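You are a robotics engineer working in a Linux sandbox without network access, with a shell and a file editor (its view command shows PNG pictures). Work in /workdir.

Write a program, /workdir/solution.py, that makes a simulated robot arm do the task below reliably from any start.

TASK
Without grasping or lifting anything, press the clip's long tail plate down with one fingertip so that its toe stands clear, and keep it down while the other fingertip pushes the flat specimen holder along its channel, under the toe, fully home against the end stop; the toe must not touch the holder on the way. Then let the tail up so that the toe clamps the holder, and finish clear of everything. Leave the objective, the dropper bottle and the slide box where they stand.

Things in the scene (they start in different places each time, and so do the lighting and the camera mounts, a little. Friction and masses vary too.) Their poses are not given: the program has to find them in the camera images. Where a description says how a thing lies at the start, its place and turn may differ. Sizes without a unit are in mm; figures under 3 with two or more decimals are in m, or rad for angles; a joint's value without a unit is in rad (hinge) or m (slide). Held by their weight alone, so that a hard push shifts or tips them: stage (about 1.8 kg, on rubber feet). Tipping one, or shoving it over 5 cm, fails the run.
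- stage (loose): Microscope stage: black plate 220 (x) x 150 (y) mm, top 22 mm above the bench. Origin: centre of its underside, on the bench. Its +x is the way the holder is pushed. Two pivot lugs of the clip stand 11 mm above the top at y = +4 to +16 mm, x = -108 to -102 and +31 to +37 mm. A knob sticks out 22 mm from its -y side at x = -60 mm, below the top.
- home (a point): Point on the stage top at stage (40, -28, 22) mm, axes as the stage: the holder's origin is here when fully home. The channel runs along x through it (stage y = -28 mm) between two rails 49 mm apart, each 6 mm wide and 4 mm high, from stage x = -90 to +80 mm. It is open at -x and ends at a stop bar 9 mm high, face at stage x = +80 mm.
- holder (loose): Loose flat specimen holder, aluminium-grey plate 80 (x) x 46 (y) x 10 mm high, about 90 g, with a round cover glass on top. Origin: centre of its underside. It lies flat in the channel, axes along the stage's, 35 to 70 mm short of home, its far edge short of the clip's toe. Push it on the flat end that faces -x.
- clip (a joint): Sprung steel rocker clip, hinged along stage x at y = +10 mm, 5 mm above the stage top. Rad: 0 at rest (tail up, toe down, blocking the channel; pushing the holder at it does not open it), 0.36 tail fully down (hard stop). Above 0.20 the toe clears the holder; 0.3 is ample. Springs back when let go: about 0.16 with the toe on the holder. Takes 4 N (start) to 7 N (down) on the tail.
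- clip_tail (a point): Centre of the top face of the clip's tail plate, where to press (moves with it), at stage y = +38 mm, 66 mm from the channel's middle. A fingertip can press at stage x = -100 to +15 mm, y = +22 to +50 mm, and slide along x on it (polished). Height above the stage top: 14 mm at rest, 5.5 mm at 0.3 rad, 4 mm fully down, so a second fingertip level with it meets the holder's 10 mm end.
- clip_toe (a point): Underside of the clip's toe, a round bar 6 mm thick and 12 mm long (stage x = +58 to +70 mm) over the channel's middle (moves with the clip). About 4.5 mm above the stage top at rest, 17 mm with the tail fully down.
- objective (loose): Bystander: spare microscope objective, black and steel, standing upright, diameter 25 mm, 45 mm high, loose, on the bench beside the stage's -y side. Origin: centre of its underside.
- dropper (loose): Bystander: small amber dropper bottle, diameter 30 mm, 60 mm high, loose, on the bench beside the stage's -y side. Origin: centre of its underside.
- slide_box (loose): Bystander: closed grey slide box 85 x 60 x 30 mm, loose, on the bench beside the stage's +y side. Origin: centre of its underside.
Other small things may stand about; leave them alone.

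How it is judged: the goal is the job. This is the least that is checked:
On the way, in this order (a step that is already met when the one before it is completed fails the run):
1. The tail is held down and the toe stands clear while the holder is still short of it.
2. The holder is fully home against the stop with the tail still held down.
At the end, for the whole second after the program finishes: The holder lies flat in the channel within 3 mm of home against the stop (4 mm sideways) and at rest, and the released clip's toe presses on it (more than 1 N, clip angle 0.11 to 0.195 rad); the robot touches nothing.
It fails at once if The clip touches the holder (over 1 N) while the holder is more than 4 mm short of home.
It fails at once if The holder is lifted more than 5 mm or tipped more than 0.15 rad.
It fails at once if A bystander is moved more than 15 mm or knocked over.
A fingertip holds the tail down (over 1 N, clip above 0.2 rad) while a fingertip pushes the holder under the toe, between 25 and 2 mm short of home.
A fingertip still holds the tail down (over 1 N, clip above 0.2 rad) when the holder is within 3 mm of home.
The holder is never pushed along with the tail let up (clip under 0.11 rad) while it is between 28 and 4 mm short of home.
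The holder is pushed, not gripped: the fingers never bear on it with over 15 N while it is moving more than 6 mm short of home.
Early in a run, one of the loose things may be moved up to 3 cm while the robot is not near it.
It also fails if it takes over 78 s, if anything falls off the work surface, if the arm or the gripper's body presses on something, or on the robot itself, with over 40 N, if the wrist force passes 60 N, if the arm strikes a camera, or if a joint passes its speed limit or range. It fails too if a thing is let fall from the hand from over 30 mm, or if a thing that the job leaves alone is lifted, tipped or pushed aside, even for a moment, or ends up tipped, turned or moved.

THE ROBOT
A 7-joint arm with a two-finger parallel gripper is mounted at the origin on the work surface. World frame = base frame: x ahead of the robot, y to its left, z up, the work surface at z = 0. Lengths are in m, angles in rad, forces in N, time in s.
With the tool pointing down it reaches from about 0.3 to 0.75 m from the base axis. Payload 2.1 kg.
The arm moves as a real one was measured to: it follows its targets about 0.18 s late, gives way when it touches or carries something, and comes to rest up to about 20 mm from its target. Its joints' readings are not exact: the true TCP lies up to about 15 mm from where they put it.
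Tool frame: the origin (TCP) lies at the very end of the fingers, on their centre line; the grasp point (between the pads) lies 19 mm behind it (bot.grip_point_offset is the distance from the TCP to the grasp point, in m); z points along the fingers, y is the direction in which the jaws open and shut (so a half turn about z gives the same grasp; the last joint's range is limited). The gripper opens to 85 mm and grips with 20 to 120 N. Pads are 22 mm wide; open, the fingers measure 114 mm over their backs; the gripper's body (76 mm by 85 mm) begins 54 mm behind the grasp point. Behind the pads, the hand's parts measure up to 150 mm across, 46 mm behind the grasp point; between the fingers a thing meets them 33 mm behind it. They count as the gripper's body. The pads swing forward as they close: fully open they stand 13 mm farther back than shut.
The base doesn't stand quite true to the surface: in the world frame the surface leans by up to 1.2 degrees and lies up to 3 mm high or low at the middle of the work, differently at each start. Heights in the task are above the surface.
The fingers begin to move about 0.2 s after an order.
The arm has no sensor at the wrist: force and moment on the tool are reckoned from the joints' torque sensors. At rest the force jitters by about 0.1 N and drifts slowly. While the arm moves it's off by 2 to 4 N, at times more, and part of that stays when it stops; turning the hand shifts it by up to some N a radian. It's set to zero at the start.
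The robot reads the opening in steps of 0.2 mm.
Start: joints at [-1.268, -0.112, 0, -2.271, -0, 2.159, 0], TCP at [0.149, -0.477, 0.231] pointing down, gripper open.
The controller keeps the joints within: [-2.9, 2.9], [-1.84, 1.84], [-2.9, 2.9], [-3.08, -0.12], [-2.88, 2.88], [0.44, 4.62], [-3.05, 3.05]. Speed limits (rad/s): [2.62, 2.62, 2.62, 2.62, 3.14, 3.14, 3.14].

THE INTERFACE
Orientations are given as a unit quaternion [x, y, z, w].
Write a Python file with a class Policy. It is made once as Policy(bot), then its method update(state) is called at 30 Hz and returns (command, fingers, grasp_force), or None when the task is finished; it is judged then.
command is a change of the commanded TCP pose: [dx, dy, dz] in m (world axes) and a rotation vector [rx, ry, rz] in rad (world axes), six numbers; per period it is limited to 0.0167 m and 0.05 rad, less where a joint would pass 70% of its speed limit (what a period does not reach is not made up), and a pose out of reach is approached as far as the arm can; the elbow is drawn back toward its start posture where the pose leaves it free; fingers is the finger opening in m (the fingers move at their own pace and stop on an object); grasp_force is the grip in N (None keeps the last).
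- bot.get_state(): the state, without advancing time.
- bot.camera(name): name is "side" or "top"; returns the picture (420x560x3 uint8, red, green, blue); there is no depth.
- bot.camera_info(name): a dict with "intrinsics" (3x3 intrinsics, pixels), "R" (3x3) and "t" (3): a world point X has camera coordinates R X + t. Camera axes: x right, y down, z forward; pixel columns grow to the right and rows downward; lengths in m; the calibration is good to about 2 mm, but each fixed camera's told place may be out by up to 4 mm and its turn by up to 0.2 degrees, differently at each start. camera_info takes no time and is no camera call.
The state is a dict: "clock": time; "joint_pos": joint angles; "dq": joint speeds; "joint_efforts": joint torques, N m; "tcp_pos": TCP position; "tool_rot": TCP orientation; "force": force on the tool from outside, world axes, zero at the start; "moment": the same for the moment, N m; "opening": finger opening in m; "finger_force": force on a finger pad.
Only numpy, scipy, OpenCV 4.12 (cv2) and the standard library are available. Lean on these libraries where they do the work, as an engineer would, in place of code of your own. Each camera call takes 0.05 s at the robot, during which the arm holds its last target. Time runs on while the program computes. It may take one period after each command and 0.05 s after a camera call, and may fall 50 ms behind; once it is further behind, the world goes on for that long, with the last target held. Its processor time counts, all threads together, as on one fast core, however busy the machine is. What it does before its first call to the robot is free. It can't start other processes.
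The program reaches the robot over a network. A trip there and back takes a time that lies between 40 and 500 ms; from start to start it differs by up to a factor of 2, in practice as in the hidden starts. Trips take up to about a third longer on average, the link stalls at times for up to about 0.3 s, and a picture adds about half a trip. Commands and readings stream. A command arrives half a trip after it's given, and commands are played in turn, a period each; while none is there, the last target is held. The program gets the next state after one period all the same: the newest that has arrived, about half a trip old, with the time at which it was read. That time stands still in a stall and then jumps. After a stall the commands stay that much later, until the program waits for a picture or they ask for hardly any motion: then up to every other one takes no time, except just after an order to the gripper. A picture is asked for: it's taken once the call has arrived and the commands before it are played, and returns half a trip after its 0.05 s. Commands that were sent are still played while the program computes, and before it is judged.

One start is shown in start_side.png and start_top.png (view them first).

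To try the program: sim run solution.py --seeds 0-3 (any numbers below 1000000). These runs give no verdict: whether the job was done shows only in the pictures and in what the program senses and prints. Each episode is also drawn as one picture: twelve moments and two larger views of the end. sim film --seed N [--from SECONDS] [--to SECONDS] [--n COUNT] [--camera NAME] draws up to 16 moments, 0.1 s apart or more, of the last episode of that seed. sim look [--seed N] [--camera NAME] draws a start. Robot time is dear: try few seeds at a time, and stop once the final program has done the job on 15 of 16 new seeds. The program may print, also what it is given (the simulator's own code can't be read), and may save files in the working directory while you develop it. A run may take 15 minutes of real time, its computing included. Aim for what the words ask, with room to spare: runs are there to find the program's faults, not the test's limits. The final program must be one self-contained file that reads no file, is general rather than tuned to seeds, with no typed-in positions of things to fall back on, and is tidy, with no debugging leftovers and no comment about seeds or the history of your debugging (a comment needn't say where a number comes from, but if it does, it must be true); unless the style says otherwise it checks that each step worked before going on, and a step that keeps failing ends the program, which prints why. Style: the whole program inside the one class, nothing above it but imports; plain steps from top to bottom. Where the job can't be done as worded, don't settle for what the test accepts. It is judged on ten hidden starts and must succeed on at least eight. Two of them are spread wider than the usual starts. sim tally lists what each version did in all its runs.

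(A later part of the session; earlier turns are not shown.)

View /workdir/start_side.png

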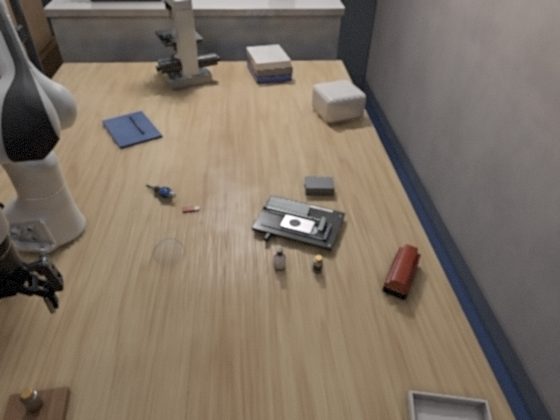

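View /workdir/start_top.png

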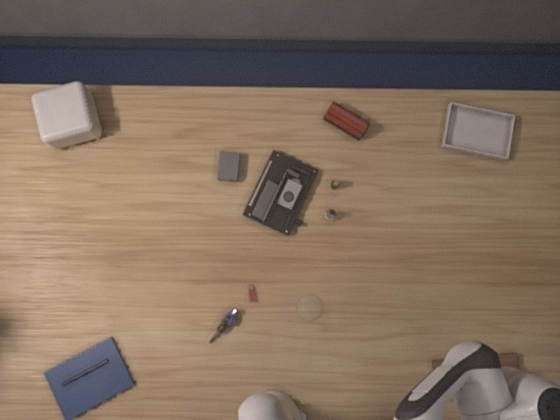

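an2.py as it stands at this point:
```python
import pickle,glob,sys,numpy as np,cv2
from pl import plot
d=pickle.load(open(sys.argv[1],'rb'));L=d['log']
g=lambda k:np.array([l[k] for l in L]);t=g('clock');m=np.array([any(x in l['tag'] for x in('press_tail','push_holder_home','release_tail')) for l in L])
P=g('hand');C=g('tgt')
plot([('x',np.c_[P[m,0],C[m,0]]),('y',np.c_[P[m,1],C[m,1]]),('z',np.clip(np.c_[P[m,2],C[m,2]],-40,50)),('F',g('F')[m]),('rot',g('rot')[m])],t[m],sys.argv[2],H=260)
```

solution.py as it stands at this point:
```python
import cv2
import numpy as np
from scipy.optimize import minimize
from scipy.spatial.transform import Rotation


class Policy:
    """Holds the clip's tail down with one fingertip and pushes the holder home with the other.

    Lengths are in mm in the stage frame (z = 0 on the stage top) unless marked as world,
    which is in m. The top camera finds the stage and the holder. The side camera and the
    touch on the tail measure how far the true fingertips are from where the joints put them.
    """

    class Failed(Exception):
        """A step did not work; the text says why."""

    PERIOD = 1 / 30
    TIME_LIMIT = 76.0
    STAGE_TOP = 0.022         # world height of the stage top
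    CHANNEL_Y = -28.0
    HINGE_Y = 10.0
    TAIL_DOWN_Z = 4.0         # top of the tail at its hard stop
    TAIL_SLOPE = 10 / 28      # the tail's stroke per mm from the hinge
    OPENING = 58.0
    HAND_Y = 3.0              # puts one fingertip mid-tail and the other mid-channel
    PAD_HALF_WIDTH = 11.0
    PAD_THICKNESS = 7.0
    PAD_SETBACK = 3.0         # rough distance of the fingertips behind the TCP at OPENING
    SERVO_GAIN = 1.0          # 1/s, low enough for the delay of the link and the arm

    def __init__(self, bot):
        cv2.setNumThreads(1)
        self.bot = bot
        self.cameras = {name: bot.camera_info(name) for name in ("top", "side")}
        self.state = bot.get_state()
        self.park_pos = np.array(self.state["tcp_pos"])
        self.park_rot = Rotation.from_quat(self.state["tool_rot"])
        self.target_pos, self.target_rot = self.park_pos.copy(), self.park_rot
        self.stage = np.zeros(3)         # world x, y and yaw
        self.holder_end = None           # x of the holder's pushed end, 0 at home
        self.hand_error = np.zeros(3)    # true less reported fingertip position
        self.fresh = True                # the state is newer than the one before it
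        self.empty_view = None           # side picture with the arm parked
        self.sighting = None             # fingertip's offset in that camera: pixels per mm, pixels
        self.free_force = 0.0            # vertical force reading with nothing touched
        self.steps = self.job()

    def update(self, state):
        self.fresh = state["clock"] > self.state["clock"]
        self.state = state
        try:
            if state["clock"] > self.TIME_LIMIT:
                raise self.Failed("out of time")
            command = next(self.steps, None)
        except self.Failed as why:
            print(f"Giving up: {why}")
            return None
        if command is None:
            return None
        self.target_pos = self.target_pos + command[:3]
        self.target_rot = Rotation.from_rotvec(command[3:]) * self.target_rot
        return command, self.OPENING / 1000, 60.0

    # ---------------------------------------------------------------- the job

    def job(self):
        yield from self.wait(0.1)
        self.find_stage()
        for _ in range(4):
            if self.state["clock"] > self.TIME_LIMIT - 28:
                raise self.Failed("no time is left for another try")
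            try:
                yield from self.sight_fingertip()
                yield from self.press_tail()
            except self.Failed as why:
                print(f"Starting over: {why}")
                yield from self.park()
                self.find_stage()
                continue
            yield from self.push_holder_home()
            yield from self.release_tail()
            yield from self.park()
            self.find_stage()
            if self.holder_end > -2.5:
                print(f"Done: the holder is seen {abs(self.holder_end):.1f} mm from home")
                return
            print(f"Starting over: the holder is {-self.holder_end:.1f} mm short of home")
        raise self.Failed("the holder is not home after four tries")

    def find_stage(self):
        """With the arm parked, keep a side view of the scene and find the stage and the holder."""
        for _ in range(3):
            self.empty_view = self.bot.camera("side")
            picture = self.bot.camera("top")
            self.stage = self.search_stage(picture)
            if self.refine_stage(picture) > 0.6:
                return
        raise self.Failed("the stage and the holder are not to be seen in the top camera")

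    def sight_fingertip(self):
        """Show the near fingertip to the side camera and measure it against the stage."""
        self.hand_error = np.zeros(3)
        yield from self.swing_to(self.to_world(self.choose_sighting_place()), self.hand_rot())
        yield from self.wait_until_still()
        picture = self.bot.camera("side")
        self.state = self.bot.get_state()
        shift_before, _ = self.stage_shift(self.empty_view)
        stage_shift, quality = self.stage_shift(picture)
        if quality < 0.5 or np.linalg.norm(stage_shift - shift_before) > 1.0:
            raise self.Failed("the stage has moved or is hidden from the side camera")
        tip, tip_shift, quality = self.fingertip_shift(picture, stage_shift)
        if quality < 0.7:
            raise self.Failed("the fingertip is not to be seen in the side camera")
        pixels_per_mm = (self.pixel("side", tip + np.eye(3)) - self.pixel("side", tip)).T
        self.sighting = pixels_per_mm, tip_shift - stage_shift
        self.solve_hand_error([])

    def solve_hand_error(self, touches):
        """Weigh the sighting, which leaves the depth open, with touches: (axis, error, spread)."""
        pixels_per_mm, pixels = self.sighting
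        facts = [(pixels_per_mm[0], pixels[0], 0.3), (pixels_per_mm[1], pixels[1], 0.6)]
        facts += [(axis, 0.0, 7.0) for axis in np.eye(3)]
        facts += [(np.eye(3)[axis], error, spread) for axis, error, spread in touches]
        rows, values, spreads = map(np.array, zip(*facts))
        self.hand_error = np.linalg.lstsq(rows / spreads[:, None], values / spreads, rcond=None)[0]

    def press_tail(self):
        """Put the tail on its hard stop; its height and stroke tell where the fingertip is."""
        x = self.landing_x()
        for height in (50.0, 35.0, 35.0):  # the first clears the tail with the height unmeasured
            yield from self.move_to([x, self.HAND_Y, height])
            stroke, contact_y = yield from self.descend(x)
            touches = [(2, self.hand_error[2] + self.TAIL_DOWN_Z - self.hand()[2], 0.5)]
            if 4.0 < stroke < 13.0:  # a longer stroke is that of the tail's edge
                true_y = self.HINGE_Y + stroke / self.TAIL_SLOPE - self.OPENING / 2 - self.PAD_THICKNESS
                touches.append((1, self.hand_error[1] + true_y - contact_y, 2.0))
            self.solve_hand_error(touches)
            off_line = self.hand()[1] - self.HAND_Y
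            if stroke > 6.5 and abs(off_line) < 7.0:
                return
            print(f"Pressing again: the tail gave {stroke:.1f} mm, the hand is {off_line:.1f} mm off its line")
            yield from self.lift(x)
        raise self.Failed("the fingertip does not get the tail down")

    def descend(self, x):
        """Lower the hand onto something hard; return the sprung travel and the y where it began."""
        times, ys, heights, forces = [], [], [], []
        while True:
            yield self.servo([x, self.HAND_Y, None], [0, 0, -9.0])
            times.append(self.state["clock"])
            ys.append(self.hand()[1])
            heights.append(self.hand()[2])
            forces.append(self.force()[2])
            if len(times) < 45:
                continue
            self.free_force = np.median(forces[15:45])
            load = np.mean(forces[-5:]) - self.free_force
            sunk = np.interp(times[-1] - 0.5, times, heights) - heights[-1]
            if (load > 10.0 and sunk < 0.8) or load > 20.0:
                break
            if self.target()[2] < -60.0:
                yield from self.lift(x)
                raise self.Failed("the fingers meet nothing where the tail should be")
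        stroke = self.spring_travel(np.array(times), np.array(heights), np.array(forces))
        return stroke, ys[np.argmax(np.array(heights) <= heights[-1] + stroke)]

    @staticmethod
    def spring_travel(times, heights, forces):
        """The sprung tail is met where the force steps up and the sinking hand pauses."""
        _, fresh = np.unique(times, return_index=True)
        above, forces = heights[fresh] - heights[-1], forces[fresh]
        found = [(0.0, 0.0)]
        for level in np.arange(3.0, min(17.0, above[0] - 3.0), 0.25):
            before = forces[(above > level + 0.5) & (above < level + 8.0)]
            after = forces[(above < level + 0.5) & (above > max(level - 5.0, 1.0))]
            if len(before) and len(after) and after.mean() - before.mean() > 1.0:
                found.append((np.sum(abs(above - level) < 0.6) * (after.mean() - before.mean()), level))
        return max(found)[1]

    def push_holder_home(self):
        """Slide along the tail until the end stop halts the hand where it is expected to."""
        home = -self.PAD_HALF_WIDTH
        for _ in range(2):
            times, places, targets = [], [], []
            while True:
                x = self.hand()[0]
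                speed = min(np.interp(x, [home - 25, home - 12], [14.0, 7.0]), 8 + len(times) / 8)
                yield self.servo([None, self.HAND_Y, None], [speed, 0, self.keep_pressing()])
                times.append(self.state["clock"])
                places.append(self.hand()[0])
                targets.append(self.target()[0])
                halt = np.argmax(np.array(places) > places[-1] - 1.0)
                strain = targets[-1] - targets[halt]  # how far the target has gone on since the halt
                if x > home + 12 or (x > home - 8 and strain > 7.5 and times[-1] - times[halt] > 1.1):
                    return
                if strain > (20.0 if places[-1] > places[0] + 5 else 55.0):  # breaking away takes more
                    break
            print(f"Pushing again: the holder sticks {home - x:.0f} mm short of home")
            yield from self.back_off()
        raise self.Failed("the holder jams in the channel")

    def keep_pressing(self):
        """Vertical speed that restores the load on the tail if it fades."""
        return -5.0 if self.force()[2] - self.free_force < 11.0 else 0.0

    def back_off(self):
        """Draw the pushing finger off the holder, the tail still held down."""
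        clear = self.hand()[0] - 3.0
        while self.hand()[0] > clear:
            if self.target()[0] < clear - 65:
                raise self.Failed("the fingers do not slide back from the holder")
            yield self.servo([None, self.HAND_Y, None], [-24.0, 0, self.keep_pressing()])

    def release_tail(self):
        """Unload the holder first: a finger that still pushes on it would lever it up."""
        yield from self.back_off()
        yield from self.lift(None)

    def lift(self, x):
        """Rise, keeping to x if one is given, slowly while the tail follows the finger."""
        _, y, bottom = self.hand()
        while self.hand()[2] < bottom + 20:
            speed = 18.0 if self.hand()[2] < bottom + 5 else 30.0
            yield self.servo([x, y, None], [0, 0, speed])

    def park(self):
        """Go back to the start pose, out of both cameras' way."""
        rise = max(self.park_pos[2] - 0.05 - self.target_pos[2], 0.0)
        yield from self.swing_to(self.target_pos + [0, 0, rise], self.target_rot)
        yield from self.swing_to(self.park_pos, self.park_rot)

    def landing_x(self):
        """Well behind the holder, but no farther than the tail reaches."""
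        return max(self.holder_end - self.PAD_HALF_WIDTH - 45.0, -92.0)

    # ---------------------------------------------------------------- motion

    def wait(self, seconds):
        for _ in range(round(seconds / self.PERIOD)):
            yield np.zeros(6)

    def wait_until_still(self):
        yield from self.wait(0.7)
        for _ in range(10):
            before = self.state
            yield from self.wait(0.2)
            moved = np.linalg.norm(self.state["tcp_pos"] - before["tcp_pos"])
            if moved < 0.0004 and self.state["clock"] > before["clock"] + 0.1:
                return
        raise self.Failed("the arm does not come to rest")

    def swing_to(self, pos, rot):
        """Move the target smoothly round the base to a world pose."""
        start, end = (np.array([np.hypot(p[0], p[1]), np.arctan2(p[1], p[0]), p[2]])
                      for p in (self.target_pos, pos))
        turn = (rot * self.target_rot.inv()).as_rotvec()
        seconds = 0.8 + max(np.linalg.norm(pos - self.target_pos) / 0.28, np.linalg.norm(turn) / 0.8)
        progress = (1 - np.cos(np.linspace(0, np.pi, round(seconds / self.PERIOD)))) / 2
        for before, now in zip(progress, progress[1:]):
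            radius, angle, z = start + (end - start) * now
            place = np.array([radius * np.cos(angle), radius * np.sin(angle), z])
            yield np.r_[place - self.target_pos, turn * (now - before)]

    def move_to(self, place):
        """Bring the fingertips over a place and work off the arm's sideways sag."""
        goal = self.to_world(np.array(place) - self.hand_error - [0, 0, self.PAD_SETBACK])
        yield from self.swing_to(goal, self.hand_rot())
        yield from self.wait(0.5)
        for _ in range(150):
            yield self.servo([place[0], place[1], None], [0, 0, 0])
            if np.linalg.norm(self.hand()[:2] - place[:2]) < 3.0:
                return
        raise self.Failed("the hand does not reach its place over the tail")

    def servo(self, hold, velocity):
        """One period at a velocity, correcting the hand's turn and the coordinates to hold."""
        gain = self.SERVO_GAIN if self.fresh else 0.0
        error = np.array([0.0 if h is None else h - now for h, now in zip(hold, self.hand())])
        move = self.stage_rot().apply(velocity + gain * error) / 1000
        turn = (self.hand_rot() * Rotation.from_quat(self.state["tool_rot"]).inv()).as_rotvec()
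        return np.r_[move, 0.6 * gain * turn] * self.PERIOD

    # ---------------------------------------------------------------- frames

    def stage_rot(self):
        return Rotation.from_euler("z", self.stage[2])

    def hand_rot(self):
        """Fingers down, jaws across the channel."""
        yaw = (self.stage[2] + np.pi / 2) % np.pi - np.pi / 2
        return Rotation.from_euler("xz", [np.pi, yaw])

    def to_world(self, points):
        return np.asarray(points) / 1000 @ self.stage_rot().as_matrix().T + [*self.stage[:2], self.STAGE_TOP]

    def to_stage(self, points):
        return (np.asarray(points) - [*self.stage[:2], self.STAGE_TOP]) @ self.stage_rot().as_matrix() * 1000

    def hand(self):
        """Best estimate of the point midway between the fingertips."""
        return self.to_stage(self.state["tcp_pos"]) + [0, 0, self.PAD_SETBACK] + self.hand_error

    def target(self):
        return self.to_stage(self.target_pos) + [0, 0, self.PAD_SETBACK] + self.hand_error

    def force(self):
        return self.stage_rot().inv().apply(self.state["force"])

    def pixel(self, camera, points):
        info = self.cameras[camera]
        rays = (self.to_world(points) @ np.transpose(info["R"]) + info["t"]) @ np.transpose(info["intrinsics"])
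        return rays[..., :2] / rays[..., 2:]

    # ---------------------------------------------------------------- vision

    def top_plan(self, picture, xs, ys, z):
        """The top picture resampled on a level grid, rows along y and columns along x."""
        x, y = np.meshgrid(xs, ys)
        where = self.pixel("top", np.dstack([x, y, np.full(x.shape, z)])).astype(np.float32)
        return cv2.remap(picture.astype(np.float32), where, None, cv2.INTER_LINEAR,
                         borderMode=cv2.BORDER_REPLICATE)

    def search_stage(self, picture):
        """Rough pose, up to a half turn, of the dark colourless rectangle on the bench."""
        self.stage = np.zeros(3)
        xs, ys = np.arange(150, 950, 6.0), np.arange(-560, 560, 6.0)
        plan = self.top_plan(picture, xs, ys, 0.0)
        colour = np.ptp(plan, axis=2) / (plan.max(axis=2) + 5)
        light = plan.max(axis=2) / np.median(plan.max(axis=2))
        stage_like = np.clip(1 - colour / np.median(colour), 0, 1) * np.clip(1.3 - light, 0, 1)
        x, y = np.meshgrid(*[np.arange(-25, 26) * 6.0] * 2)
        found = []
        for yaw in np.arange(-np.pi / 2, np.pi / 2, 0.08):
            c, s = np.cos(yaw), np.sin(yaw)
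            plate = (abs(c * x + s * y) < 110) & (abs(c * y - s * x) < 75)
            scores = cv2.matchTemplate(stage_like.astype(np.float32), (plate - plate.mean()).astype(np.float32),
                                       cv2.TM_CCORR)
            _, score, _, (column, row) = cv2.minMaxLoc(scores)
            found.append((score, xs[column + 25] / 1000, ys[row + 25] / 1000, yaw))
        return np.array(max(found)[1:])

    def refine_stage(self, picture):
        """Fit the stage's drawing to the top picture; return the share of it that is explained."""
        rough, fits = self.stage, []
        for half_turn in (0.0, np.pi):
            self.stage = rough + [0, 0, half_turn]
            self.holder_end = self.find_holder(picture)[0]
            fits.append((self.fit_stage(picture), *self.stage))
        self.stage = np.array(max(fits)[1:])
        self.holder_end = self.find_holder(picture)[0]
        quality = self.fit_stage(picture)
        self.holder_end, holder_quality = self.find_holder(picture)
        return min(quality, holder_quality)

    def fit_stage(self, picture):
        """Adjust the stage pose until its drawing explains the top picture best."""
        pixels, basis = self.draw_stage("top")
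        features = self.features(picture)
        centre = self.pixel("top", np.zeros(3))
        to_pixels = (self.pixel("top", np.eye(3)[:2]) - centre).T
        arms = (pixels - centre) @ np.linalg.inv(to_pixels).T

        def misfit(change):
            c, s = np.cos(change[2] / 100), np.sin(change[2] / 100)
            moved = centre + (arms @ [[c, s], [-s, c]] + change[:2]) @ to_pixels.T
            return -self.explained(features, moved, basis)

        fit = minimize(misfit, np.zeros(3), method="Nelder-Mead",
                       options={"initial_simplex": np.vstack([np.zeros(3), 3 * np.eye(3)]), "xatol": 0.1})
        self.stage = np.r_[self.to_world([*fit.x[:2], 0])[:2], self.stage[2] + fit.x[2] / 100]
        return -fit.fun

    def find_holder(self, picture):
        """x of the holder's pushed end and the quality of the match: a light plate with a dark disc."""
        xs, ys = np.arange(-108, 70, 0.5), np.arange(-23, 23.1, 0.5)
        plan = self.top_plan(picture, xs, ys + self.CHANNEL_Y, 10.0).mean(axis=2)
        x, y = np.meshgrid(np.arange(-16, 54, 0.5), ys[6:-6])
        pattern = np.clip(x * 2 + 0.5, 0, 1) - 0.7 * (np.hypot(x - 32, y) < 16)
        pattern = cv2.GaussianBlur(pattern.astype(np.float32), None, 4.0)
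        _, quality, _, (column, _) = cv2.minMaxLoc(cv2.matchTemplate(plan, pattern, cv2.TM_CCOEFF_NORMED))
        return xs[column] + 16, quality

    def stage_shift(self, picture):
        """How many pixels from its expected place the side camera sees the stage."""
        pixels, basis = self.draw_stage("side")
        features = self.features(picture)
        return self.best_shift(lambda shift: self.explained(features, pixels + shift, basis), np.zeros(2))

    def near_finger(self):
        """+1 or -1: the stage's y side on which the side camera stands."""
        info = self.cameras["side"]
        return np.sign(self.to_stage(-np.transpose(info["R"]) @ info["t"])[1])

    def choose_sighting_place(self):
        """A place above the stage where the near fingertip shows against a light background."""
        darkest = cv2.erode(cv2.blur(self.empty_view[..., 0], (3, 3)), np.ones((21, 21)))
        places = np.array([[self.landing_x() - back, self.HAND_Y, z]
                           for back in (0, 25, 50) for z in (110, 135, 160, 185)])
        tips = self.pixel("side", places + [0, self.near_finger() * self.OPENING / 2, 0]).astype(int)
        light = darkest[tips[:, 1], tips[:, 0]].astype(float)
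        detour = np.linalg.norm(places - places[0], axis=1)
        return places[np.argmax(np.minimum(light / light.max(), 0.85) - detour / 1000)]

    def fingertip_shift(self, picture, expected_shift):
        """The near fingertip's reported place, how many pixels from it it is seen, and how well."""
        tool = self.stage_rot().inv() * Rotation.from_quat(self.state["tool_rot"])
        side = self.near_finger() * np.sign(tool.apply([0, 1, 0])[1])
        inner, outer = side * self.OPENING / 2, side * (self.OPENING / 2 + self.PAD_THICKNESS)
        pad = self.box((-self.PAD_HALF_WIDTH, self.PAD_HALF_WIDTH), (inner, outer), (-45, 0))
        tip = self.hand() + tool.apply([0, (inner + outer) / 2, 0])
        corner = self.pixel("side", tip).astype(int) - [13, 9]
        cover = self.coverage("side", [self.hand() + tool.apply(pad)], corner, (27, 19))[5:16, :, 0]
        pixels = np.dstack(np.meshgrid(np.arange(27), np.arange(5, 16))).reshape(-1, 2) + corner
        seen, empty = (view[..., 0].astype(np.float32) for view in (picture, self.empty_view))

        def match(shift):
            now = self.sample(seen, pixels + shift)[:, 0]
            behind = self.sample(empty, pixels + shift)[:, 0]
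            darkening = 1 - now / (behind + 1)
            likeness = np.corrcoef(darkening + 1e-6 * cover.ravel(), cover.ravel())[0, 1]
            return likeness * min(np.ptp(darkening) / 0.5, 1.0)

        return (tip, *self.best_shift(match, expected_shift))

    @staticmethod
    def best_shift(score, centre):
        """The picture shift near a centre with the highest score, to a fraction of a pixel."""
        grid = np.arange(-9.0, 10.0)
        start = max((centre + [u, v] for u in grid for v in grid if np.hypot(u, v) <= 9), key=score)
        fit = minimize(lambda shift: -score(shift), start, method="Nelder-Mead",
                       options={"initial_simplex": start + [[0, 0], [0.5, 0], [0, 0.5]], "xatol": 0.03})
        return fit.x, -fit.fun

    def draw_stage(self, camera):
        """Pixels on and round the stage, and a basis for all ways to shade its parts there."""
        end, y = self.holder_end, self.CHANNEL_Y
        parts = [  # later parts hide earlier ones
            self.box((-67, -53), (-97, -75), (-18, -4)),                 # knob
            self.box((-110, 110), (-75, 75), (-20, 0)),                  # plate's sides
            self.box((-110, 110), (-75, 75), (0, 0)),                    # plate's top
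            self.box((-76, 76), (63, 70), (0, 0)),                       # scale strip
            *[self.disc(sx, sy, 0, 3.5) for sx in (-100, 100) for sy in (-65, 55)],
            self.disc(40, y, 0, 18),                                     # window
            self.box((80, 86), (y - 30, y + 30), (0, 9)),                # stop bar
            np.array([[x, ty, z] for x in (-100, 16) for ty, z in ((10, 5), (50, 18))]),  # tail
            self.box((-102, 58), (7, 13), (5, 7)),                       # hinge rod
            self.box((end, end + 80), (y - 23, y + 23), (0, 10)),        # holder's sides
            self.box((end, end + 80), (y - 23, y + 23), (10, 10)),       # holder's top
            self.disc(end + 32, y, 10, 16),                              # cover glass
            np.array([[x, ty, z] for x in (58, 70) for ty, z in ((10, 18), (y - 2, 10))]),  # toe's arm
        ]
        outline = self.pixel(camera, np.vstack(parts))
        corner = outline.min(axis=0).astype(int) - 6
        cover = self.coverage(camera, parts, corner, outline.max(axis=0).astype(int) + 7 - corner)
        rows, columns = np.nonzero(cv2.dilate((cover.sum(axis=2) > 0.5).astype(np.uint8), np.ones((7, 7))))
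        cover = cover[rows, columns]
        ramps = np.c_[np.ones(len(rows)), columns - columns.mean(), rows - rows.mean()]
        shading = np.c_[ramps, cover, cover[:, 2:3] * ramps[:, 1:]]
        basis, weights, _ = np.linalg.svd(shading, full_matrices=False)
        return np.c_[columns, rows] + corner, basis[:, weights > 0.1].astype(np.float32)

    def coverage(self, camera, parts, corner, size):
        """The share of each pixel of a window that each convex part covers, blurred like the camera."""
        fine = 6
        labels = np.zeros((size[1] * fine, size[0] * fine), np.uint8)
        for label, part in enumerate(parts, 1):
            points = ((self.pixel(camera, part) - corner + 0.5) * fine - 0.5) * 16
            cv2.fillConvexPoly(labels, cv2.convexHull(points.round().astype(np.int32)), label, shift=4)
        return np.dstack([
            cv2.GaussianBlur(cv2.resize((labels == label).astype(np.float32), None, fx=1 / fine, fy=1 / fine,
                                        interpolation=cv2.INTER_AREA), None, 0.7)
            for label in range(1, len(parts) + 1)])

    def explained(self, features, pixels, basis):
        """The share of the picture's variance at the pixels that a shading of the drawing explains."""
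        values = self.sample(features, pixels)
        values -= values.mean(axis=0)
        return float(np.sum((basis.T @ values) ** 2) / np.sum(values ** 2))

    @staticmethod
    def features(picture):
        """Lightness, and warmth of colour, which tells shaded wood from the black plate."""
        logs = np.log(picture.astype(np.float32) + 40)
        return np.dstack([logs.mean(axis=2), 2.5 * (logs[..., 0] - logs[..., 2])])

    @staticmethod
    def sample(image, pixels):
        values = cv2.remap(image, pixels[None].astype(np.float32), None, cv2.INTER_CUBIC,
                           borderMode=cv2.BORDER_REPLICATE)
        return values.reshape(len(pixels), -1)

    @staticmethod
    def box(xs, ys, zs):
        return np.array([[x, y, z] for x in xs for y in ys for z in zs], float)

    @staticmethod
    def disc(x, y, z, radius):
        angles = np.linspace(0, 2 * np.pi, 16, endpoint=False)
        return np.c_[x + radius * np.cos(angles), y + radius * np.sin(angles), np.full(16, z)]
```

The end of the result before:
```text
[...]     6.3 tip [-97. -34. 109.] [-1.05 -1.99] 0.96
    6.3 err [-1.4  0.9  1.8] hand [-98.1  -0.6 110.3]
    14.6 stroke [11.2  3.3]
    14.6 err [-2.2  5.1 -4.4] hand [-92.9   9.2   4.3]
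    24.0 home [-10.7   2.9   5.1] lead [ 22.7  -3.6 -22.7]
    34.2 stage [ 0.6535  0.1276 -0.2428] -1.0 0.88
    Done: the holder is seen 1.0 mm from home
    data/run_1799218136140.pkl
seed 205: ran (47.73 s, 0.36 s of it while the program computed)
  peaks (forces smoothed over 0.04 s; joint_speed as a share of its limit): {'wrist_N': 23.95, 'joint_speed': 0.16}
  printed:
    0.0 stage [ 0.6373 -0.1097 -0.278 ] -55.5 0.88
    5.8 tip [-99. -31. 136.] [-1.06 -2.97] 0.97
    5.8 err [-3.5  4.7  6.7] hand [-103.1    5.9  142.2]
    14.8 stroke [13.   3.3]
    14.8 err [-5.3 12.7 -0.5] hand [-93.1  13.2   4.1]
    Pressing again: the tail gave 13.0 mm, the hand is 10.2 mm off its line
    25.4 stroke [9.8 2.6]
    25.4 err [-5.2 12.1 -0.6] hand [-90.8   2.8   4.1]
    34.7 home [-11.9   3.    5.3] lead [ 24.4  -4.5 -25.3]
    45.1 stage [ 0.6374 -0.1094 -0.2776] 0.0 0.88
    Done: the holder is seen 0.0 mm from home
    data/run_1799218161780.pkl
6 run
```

```bash
cd /workdir; python3 - <<'E'
import pickle,glob,numpy as np
for f in sorted(glob.glob('data/run*')):
    L=[l for l in pickle.load(open(f,'rb'))['log'] if 'push_holder_home' in l['tag']];H=np.array([l['hand'] for l in L]);F=np.array([l['F'] for l in L])
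    print([round(float(np.median(H[abs(H[:,0]-x)<4,2])),1) if (abs(H[:,0]-x)<4).any() else None for x in range(-92,-8,10)],'Fz',F[30:,2].min().round(1),F[:,2].max().round(1),'y',H[:,1].min().round(1),H[:,1].max().round(1))
E
mk(){ cat solution.py wrap.txt > $1; cat >> $1; }
mk injA.py <<'E'
W=Policy
class Policy(W):
    def __init__(s,bot):
        super().__init__(bot); c=s.bot.camera; s.n=0
        def cam(n):
            s.n+=1; p=c(n); return np.roll(p,(5,6),(0,1)) if s.n<=2 else p
        s.bot.camera=cam
    def solve_hand_error(s,t):
        super().solve_hand_error(t)
        if not t: s.hand_error=s.hand_error+[0,-16,0]
E
mk injB.py <<'E'
W=Policy
class Policy(W):
    def solve_hand_error(s,t):
        super().solve_hand_error(t)
        if not t: s.hand_error=s.hand_error+[0,22,0]
E
mk injC.py <<'E'
W=Policy
class Policy(W):
    n=0
    def find_stage(s):
        super().find_stage(); s.n+=1
        if s.n==2: s.holder_end=-3.5
E
(sim run injA.py --seeds 204; sim run injB.py --seeds 201; sim run injC.py --seeds 202) | grep -v -e ' tip '
```

```text
[None, None, 4.0, 3.9, 4.0, 4.1, 4.2, 4.2, 4.3] Fz 11.5 16.1 y 3.8 5.8
[None, 4.2, 4.2, 4.1, 4.1, 4.0, 4.0, 3.9, 3.8] Fz 12.7 16.9 y 2.3 5.0
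[None, 3.9, 4.0, 4.1, 4.2, 4.3, 4.4, 4.5, 4.5] Fz 10.3 17.9 y 0.9 10.6
[3.8, 4.1, 4.4, 4.8, 5.1, 5.4, 5.7, 5.9, 6.2] Fz 10.9 17.2 y 0.1 5.3
[4.0, 4.0, 4.2, 4.3, 4.4, 4.5, 4.6, 4.6, 4.7] Fz 14.1 20.1 y 3.7 4.7
[None, None, 3.8, 3.9, 4.0, 4.0, 4.0, 4.0, 4.0] Fz 13.0 17.5 y 3.1 5.7
[None, None, None, 4.0, 4.0, 3.9, 3.9, 3.8, 3.8] Fz 15.1 21.9 y 3.9 4.5
[4.0, 4.1, 4.4, 4.8, 5.2, 5.5, 5.8, 6.1, 6.3] Fz 11.7 16.9 y 1.6 7.0
[3.8, 4.0, 4.2, 4.4, 4.6, 4.8, 5.0, 5.1, 5.3] Fz 14.6 18.8 y -0.6 8.3
[4.0, 4.2, 4.3, 4.4, 4.5, 4.6, 4.6, 4.6, 4.6] Fz 10.2 15.0 y -1.8 9.6
[4.0, 4.2, 4.4, 4.6, 4.8, 5.0, 5.1, 5.3, 5.5] Fz 12.2 17.3 y 1.8 4.3
[4.0, 4.1, 4.3, 4.5, 4.7, 4.8, 4.9, 5.0, 5.0] Fz 11.4 17.7 y 0.7 9.2
[3.9, 4.0, 4.2, 4.4, 4.6, 4.8, 4.9, 5.0, 5.2] Fz 15.7 21.1 y 2.8 3.6
seed 204: ran (52.7 s, 0.52 s of it while the program computed)
  peaks (forces smoothed over 0.04 s; joint_speed as a share of its limit): {'wrist_N': 25.88, 'joint_speed': 0.19}
  printed:
    0.0 stage [ 0.6381  0.1093 -0.249 ] -70.5 0.88
    6.2 sshift [ 9.89 -0.37] 0.85
    6.2 sshift [ 3.86 -5.37] 0.84
    Starting over: the stage has moved or is hidden from the side camera
    10.6 stage [ 0.6537  0.1273 -0.2441] -71.0 0.89
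    17.1 sshift [-0.53 -1.2 ] 0.86
    17.1 sshift [-0.59 -1.18] 0.85
    17.1 err [-1.3  0.7  1.4] hand [-98.6  -1.6 111.2]
    26.9 stroke [8.2 3.3]
    26.9 err [  0.4 -12.7  -0.8] hand [-90.5   5.7   4.7]
    38.1 home [1.4 3.1 5.4] lead [ 40.7  -3.9 -21.4]
    50.3 stage [ 0.7377  0.1091 -0.2079] -70.5 0.88
    Starting over: the holder is 70.5 mm short of home
    Giving up: no time is left for another try
    data/run_1799218307148.pkl
seed 204 drawn, picture: /workdir/pics/film_21_204.png
1 run
seed 201: ran (48.23 s, 0.31 s of it while the program computed)
  peaks (forces smoothed over 0.04 s; joint_speed as a share of its limit): {'wrist_N': 24.42, 'joint_speed': 0.18}
  printed:
    0.0 stage [0.5732 0.012  0.0804] -45.5 0.87
    5.1 sshift [ 1.53 -0.02] 0.85
    5.1 sshift [1.58 0.  ] 0.84
    5.1 err [-1.4  4.8  6.4] hand [-120.2    9.   120.9]
    14.5 stroke [3. 3.]
    14.5 err [-1.1 13.3 -0.7] hand [-88.8 -10.3   4.1]
    Pressing again: the tail gave 3.0 mm, the hand is -13.3 mm off its line
    25.4 stroke [8.5 3. ]
    25.4 err [-1.3  8.7  2.5] hand [-91.5  -0.3   4.1]
    35.3 home [-8.4  2.9  5.6] lead [ 23.8  -0.6 -24.2]
    45.7 stage [0.5733 0.0119 0.0801] 0.5 0.87
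    Done: the holder is seen 0.5 mm from home
    data/run_1799218440417.pkl
seed 201 drawn, picture: /workdir/pics/film_22_201.png
1 run
seed 202: ran (76.38 s, 0.53 s of it while the program computed)
  peaks (forces smoothed over 0.04 s; joint_speed as a share of its limit): {'wrist_N': 19.62, 'joint_speed': 0.17}
  printed:
    0.0 stage [ 0.6393 -0.0145  0.1661] -59.0 0.85
    4.9 sshift [ 0.89 -0.08] 0.81
    4.9 sshift [ 0.93 -0.08] 0.8
    4.9 err [0.9 5.  6.8] hand [-142.8    9.8  145.8]
    14.2 stroke [11.5  3.1]
    14.2 err [1.7 9.8 1.1] hand [-90.6   9.6   4.2]
    23.5 home [-7.2  3.7  4.6] lead [ 21.9   2.8 -19. ]
    33.2 stage [ 0.639  -0.0144  0.1694] 0.5 0.86
    Starting over: the holder is 3.5 mm short of home
    38.7 sshift [ 1.59 -0.28] 0.79
    38.7 sshift [ 1.64 -0.21] 0.77
    38.7 err [-1.8  5.2  6.8] hand [-67.2  10.9 191.5]
    48.0 stroke [6.5 3. ]
    48.0 err [-2.6  2.2  1.5] hand [-60.3   0.5   4.7]
    Pressing again: the tail gave 6.5 mm, the hand is -2.5 mm off its line
    57.7 stroke [7.  3.4]
    57.7 err [-2.9  1.1  1.4] hand [-61.1   2.9   4.8]
    64.0 home [-11.5   2.4   5. ] lead [ 22.3   3.8 -19.5]
    74.0 stage [ 0.639  -0.0144  0.1696] 0.5 0.86
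    Done: the holder is seen 0.5 mm from home
    data/run_1799218681860.pkl
seed 202 drawn, picture: /workdir/pics/film_23_202.png
1 run
```

```bash
cd /workdir; python3 an2.py data/run_1799218307148.pkl z.png; python3 an2.py data/run_1799218440417.pkl z2.png; sim film --seed 204 --from 22 --to 38 --n 8
```

View /workdir/z.png

View /workdir/z2.png

```text
picture: /workdir/pics/part_2_204.png
```

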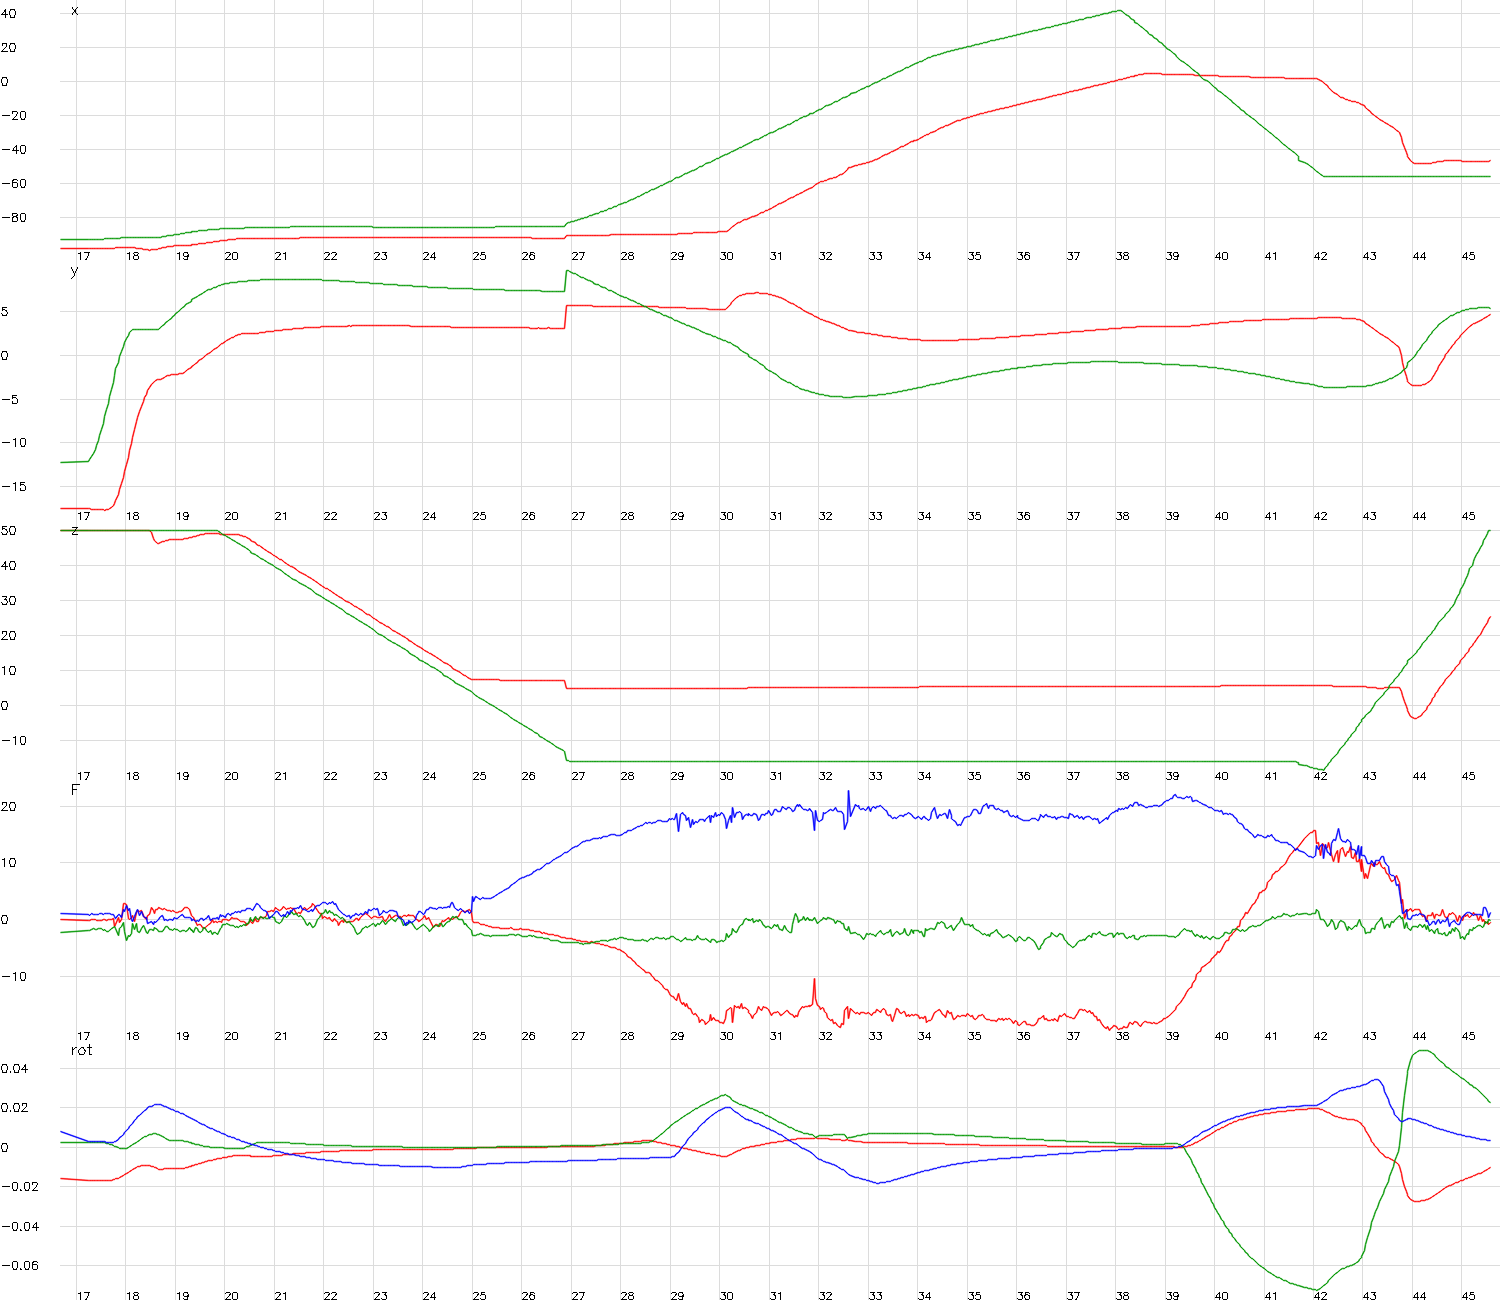

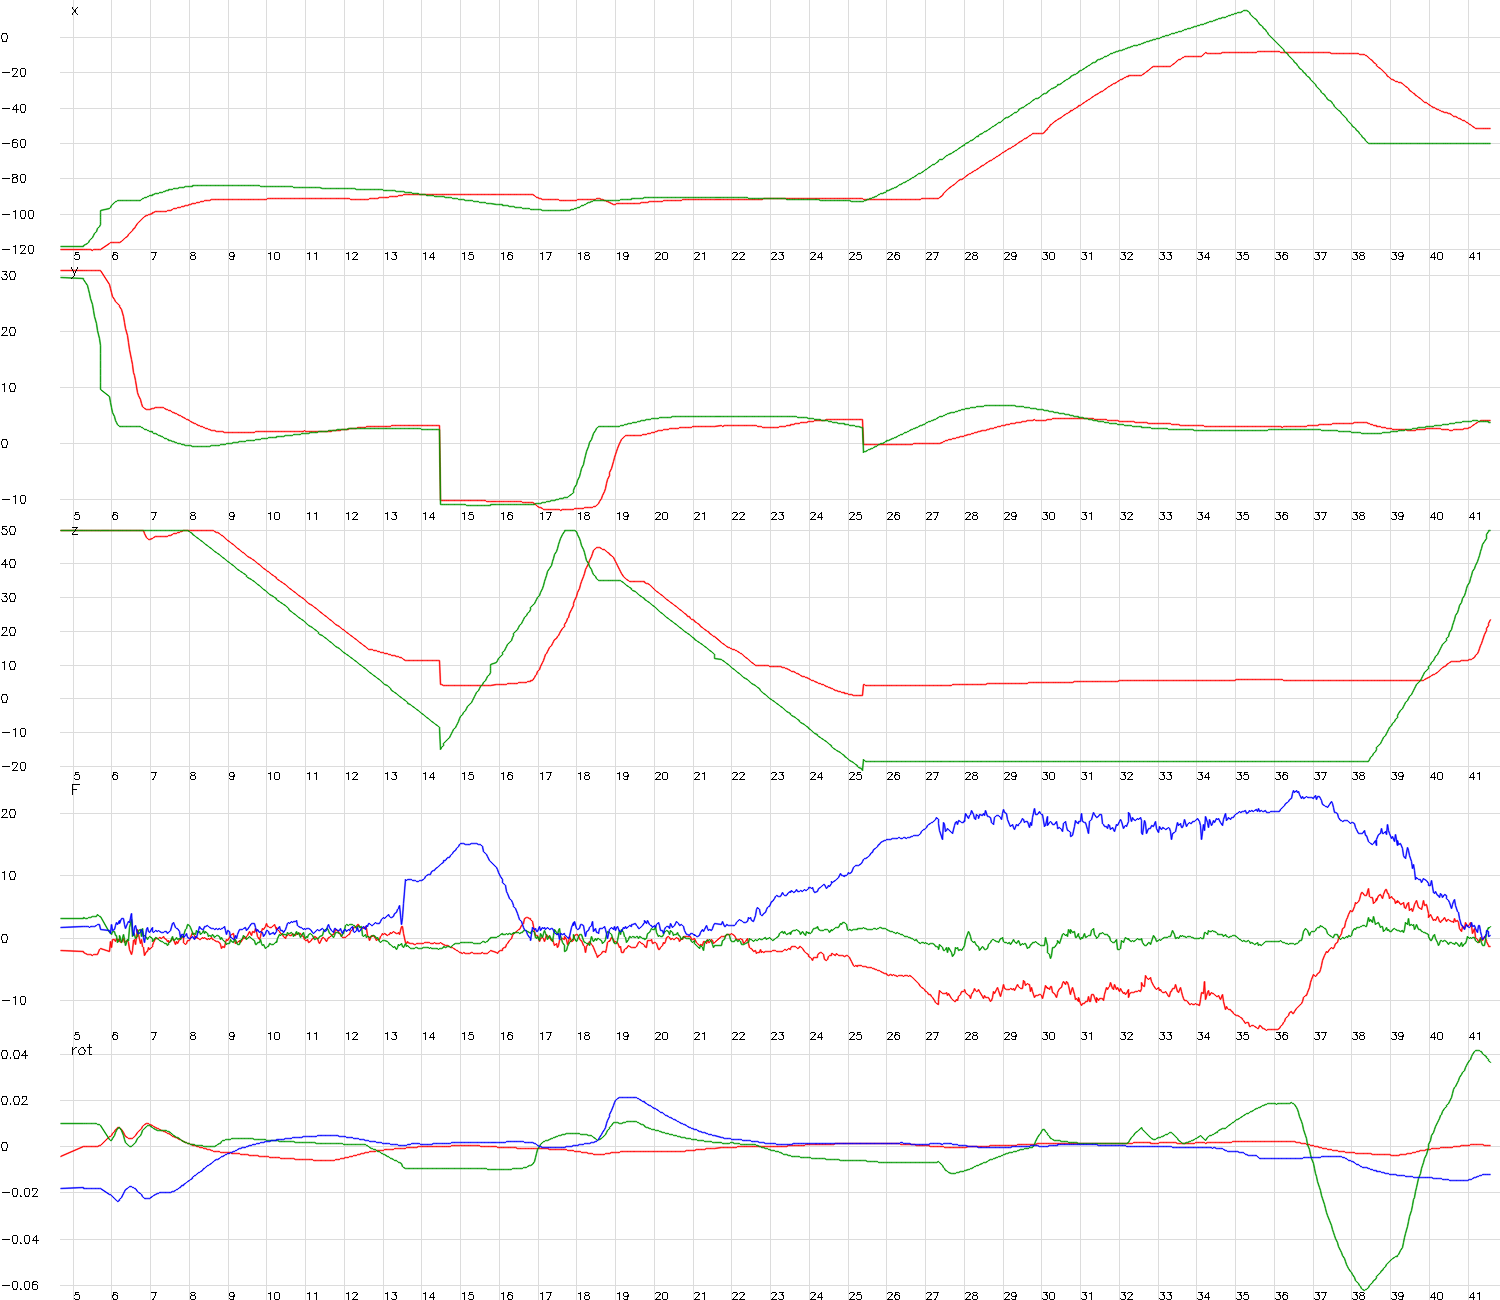

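```bash
cd /workdir; python3 - <<'E'
import pickle,glob,numpy as np,itertools
for f in sorted(glob.glob('data/run*')):
    L=pickle.load(open(f,'rb'))['log'];out=[]
    for k,g in itertools.groupby(L,lambda l:'d' if 'descend' in l['tag'] else 'p' if 'push_holder_home' in l['tag'] else ''):
        g=list(g);H=np.array([l['hand'] for l in g]);F=np.array([l['F'] for l in g]);T=np.array([l['tgt'] for l in g])
        if k=='d':
            free=np.median(F[15:45],0);a=H[:,2]-H[-1,2];lag=H[:,2]-T[:,2];lo=(a>1.5)&(a<4.5);hi=(a>15)&(a<21)
            out.append('D load %.1f (%.1f) lag %.1f'%(F[lo,2].mean()-free[2],F[lo,2].mean()-F[hi,2].mean(),np.median(lag[lo])-np.median(lag[hi])))
        if k=='p':
            m=H[:,0]<-19;dr=np.convolve(free[0]-F[m,0],np.ones(15)/15,'valid');ld=np.convolve(F[m,2]-free[2],np.ones(15)/15,'valid')
            out.append('P drag %.1f ratio %.2f lead %.0f'%(dr.max(),(dr/ld).max(),(T-H)[m,0].max()))
    print(f[-10:-4],' | '.join(out))
E
```

```text
283044 D load 4.8 (4.1) lag 8.8 | D load 8.2 (7.2) lag 12.8 | P drag 8.3 ratio 0.55 lead 21
293052 D load 3.0 (3.6) lag 7.4 | D load 8.3 (8.9) lag 12.0 | P drag 8.4 ratio 0.61 lead 19
711094 D load 6.4 (7.3) lag 7.0 | P drag 9.0 ratio 0.71 lead 20
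713890 D load 4.7 (4.8) lag 7.6 | P drag 10.8 ratio 0.67 lead 26
741614 D load 4.0 (5.6) lag 7.2 | D load 5.7 (6.9) lag 9.8 | P drag 10.8 ratio 0.69 lead 19
742567 D load 5.1 (5.2) lag 8.8 | D load 5.9 (6.6) lag 10.7 | P drag 9.9 ratio 0.76 lead 24
816738 D load 5.6 (4.8) lag 8.8 | D load 9.0 (9.1) lag 10.6 | P drag 9.0 ratio 0.55 lead 20
059219 D load 5.3 (6.3) lag 9.1 | P drag 10.1 ratio 0.74 lead 20
060622 D load 7.4 (7.5) lag 8.4 | P drag 8.5 ratio 0.56 lead 20
061344 D load 6.9 (6.2) lag 8.8 | P drag 6.4 ratio 0.48 lead 19
079110 D load 5.7 (7.0) lag 8.4 | D load 7.3 (6.8) lag 11.3 | P drag 7.8 ratio 0.49 lead 20
136140 D load 6.8 (5.9) lag 9.9 | P drag 10.2 ratio 0.72 lead 19
161780 D load 4.7 (6.7) lag 8.4 | D load 5.7 (6.7) lag 11.9 | P drag 9.7 ratio 0.65 lead 23
307148 D load 0.6 (0.7) lag 0.2 | P drag 18.9 ratio 1.15 lead 45
440417 D load 1.3 (1.0) lag 2.0 | D load 6.3 (6.6) lag 11.3 | P drag 9.4 ratio 0.57 lead 22
681860 D load 7.1 (6.3) lag 8.8 | P drag 6.4 ratio 0.48 lead 19 | D load 5.6 (6.9) lag 9.3 | D load 6.9 (8.4) lag 9.2 | P drag 8.2 ratio 0.61 lead 23
```

```bash
cd /workdir; python3 - <<'E'
s=open('solution.py').read()
def rep(a,b):
    global s
    assert s.count(a)==1,a
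    s=s.replace(a,b)
def between(a,b,new):
    global s
    i=s.index(a);j=s.index(b,i);s=s[:i]+new+s[j:]
rep('self.free_force = 0.0            # vertical force reading with nothing touched','self.free_force = np.zeros(3)    # force reading with nothing touched')
between('            try:\n                yield from self.sight_fingertip','            if self.holder_end > -2.5','''            try:
                yield from self.sight_fingertip()
                yield from self.press_tail()
                yield from self.push_holder_home()
                yield from self.release_tail()
            except self.Failed as why:
                print(f"Starting over: {why}")
                yield from self.relax()
            yield from self.park()
            self.find_stage()
''')
rep('''            print(f"Starting over: the holder is {-self''','''            print(f"The holder is {-self''')
between('    def press_tail','    def back_off','''    def press_tail(self):
        """Put the tail on its hard stop; its height and stroke tell where the fingertip is."""
        x = self.landing_x()
        swing = 0.55 if self.holder_end > -22 else 1.0  # a toe on the holder leaves the tail part down
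        for height in (50.0, 35.0, 35.0):  # the first clears the tail with the height unmeasured
            yield from self.move_to([x, self.HAND_Y, height])
            stroke, contact_y = yield from self.descend(x)
            stroke /= swing
            by_height = 2, self.hand_error[2] + self.TAIL_DOWN_Z - self.hand()[2], 0.5
            true_y = self.HINGE_Y + stroke / self.TAIL_SLOPE - self.OPENING / 2 - self.PAD_THICKNESS
            by_stroke = 1, self.hand_error[1] + true_y - contact_y, 2.0
            self.solve_hand_error([by_height])
            # The stroke stops growing at the tail's edge, and is doubted if the sighting disagrees.
            if 4.0 < stroke < 13.0 and abs(by_stroke[1] - self.hand_error[1]) < 12.0:
                self.solve_hand_error([by_height, by_stroke])
            off_line = self.hand()[1] - self.HAND_Y
            if stroke > 6.0 and abs(off_line) < 7.0:
                return
            print(f"Pressing again: the tail gave {stroke:.1f} mm, {off_line:.1f} mm off the line")
            yield from self.lift(x)
        raise self.Failed("the fingertip does not get the tail down")

    def descend(self, x):
        """Lower the hand onto something hard; return the sprung travel and the y where it began."""
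        trace = []
        while True:
            yield self.servo([x, self.HAND_Y, None], [0, 0, -9.0])
            trace.append([self.state["clock"], *self.hand()[1:], self.target()[2], *self.force()])
            if len(trace) < 45:
                continue
            times, ys, heights, targets, *forces = np.transpose(trace)
            self.free_force = np.median(np.array(forces)[:, 15:45], axis=1)
            loads = forces[2] - self.free_force[2]
            sunk = np.interp(times[-1] - 0.5, times, heights) - heights[-1]
            if (loads[-5:].mean() > 10.0 and sunk < 0.8) or loads[-5:].mean() > 20.0:
                break
            if targets[-1] < -60.0:
                raise self.Failed("the fingers meet nothing where the tail should be")
        _, fresh = np.unique(times, return_index=True)
        above = heights - heights[-1]
        stroke = self.spring_travel(above[fresh], (heights - targets)[fresh], loads[fresh])
        return stroke, ys[np.argmax(above <= stroke)]

    @staticmethod
    def spring_travel(above, lags, loads):
        """How far above the hard stop the sinking hand met a spring; 0 if it met none."""
        free, sprung = (above > 15.0) & (above < 21.0), (above > 1.5) & (above < 4.5)
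        if not (free.any() and sprung.any()):
            return 0.0
        if np.median(lags[sprung]) - np.median(lags[free]) < 4.5 or loads[sprung].mean() < 1.5:
            return 0.0
        found = [(0.0, 0.0)]
        for level in np.arange(3.0, 16.0, 0.25):  # at contact the load steps up and the hand pauses
            before = loads[(above > level + 0.5) & (above < level + 8.0)]
            after = loads[(above < level + 0.5) & (above > max(level - 5.0, 1.0))]
            if len(before) and len(after):
                found.append((np.sum(abs(above - level) < 0.6) * (after.mean() - before.mean()), level))
        return max(found)[1]

    def push_holder_home(self):
        """Slide along the tail until the end stop halts the hand where it is expected to."""
        home = -self.PAD_HALF_WIDTH
        times, places, targets, drags = [], [], [], []
        while True:
            x = self.hand()[0]
            speed = min(np.interp(x, [home - 25, home - 12], [14.0, 7.0]), 8 + len(times) / 8)
            yield self.servo([None, self.HAND_Y, None], [speed, 0, self.keep_pressing()])
            times.append(self.state["clock"])
            places.append(self.hand()[0])
            targets.append(self.target()[0])
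            drags.append(self.free_force[0] - self.force()[0])
            halt = np.argmax(np.array(places) > places[-1] - 1.0)
            halted = times[-1] - times[halt] > 1.1 and targets[-1] - targets[halt] > 7.5
            lead = targets[-1] - places[-1]
            blocked = (np.mean(drags[-15:]) > 14.0 and lead > 32.0) or lead > 50.0
            if x > home - 8 and (halted or blocked) or x > home + 12:
                return
            if blocked:
                raise self.Failed(f"the hand is held up {home - x:.0f} mm short of home")

    def keep_pressing(self):
        """Vertical speed that restores the load on the tail if it fades."""
        return -5.0 if self.force()[2] - self.free_force[2] < 11.0 else 0.0

''')
between('    def back_off','    def lift','''    def release_tail(self):
        """Slide back off the holder before rising: a finger still pushing would lever it up."""
        clear = self.hand()[0] - 3.0
        while self.hand()[0] > clear:
            if self.target()[0] < clear - 65:
                raise self.Failed("the fingers do not slide back from the holder")
            yield self.servo([None, self.HAND_Y, None], [-24.0, 0, self.keep_pressing()])
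        yield from self.lift(None)

    def relax(self):
        """After a failed step, stop pushing and rise off whatever the fingers stand on."""
        if self.hand()[2] < 30.0:
            while self.target()[0] > self.hand()[0] - 12.0 and self.target()[0] > -115.0:
                yield self.servo([None, None, None], [-24.0, 0, 0])
            yield from self.lift(None)

''')
open('solution.py','w').write(s)
E
for n in A B; do sed -n '/^W=Policy/,$p' inj$n.py > t.txt; cat solution.py wrap.txt t.txt > inj$n.py; done
sim run injA.py --seeds 204 | grep -v -e ' tip '
cat solution.py wrap.txt > injD.py; cat >> injD.py <<'E'
W=Policy
class Policy(W):
    n=0
    def press_tail(s):
        s.n+=1
        if s.n>1: yield from super().press_tail(); return
        s.hand_error=s.hand_error+[0,-18,0]
        yield from s.move_to([-92,3,40]); yield from s.descend(-92)
E
sim run injD.py --seeds 204 | grep -v -e ' tip '
```

```text
seed 204: ran (58.97 s, 0.54 s of it while the program computed)
  peaks (forces smoothed over 0.04 s; joint_speed as a share of its limit): {'wrist_N': 21.79, 'joint_speed': 0.19}
  printed:
    0.0 stage [ 0.6381  0.1093 -0.249 ] -70.5 0.88
    6.2 sshift [ 9.89 -0.37] 0.85
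    6.2 sshift [ 3.86 -5.37] 0.84
    Starting over: the stage has moved or is hidden from the side camera
    10.6 stage [ 0.6537  0.1273 -0.2441] -71.0 0.89
    The holder is 71.0 mm short of home
    17.1 sshift [-0.53 -1.2 ] 0.86
    17.1 sshift [-0.59 -1.18] 0.85
    17.1 err [-1.3  0.7  1.4] hand [-98.6  -1.6 111.2]
    26.9 stroke [0.  3.1]
    26.9 err [-1.9  4.4 -1.5] hand [-92.9  22.8   4. ]
    Pressing again: the tail gave 0.0 mm, 19.8 mm off the line
    37.0 stroke [9.2 1.2]
    37.0 err [-2.6  8.4 -4.6] hand [-94.3   6.6   4.1]
    37.0 err [-2.1  4.9 -4.4] hand [-93.9   3.1   4.2]
    46.0 home [-11.1   2.7   4.9] lead [ 23.6  -5.3 -24.1]
    56.5 stage [ 0.6537  0.127  -0.2454] -1.5 0.89
    Done: the holder is seen 1.5 mm from home
    data/run_1799218921134.pkl
seed 204 drawn, picture: /workdir/pics/film_24_204.png
1 run
seed 204: ran (73.78 s, 0.57 s of it while the program computed)
  peaks (forces smoothed over 0.04 s; joint_speed as a share of its limit): {'wrist_N': 23.45, 'joint_speed': 0.2}
  printed:
    0.0 stage [ 0.6537  0.1273 -0.2462] -71.0 0.89
    6.3 sshift [-0.55 -1.18] 0.86
    6.3 sshift [-0.59 -1.19] 0.85
    6.3 err [-1.4  0.9  1.8] hand [-98.1  -0.6 110.3]
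    14.7 stroke [0. 3.]
    Starting over: the hand is held up 80 mm short of home
    26.6 stage [ 0.6538  0.1273 -0.2454] -71.0 0.89
    The holder is 71.0 mm short of home
    33.2 sshift [-0.6  -1.18] 0.86
    33.2 sshift [-0.61 -1.18] 0.85
    33.2 err [-1.2  0.8  1.5] hand [-98.5  -1.6 111.4]
    41.4 stroke [11.8  3.5]
    41.4 err [-2.5  8.6 -4.5] hand [-92.9  13.1   4.1]
    41.4 err [-2.1  5.7 -4.4] hand [-92.5  10.2   4.2]
    Pressing again: the tail gave 11.8 mm, 7.2 mm off the line
    51.6 stroke [9.8 3.3]
    51.6 err [-2.5  8.6 -4.6] hand [-92.1   7.5   4.1]
    51.6 err [-2.1  5.3 -4.4] hand [-91.6   4.2   4.2]
    61.0 home [-10.9   3.    5. ] lead [ 23.6  -6.6 -22.6]
    71.4 stage [ 0.6537  0.1274 -0.2437] -1.0 0.88
    Done: the holder is seen 1.0 mm from home
    data/run_1799219094846.pkl
seed 204 drawn, picture: /workdir/pics/film_25_204.png
1 run
```

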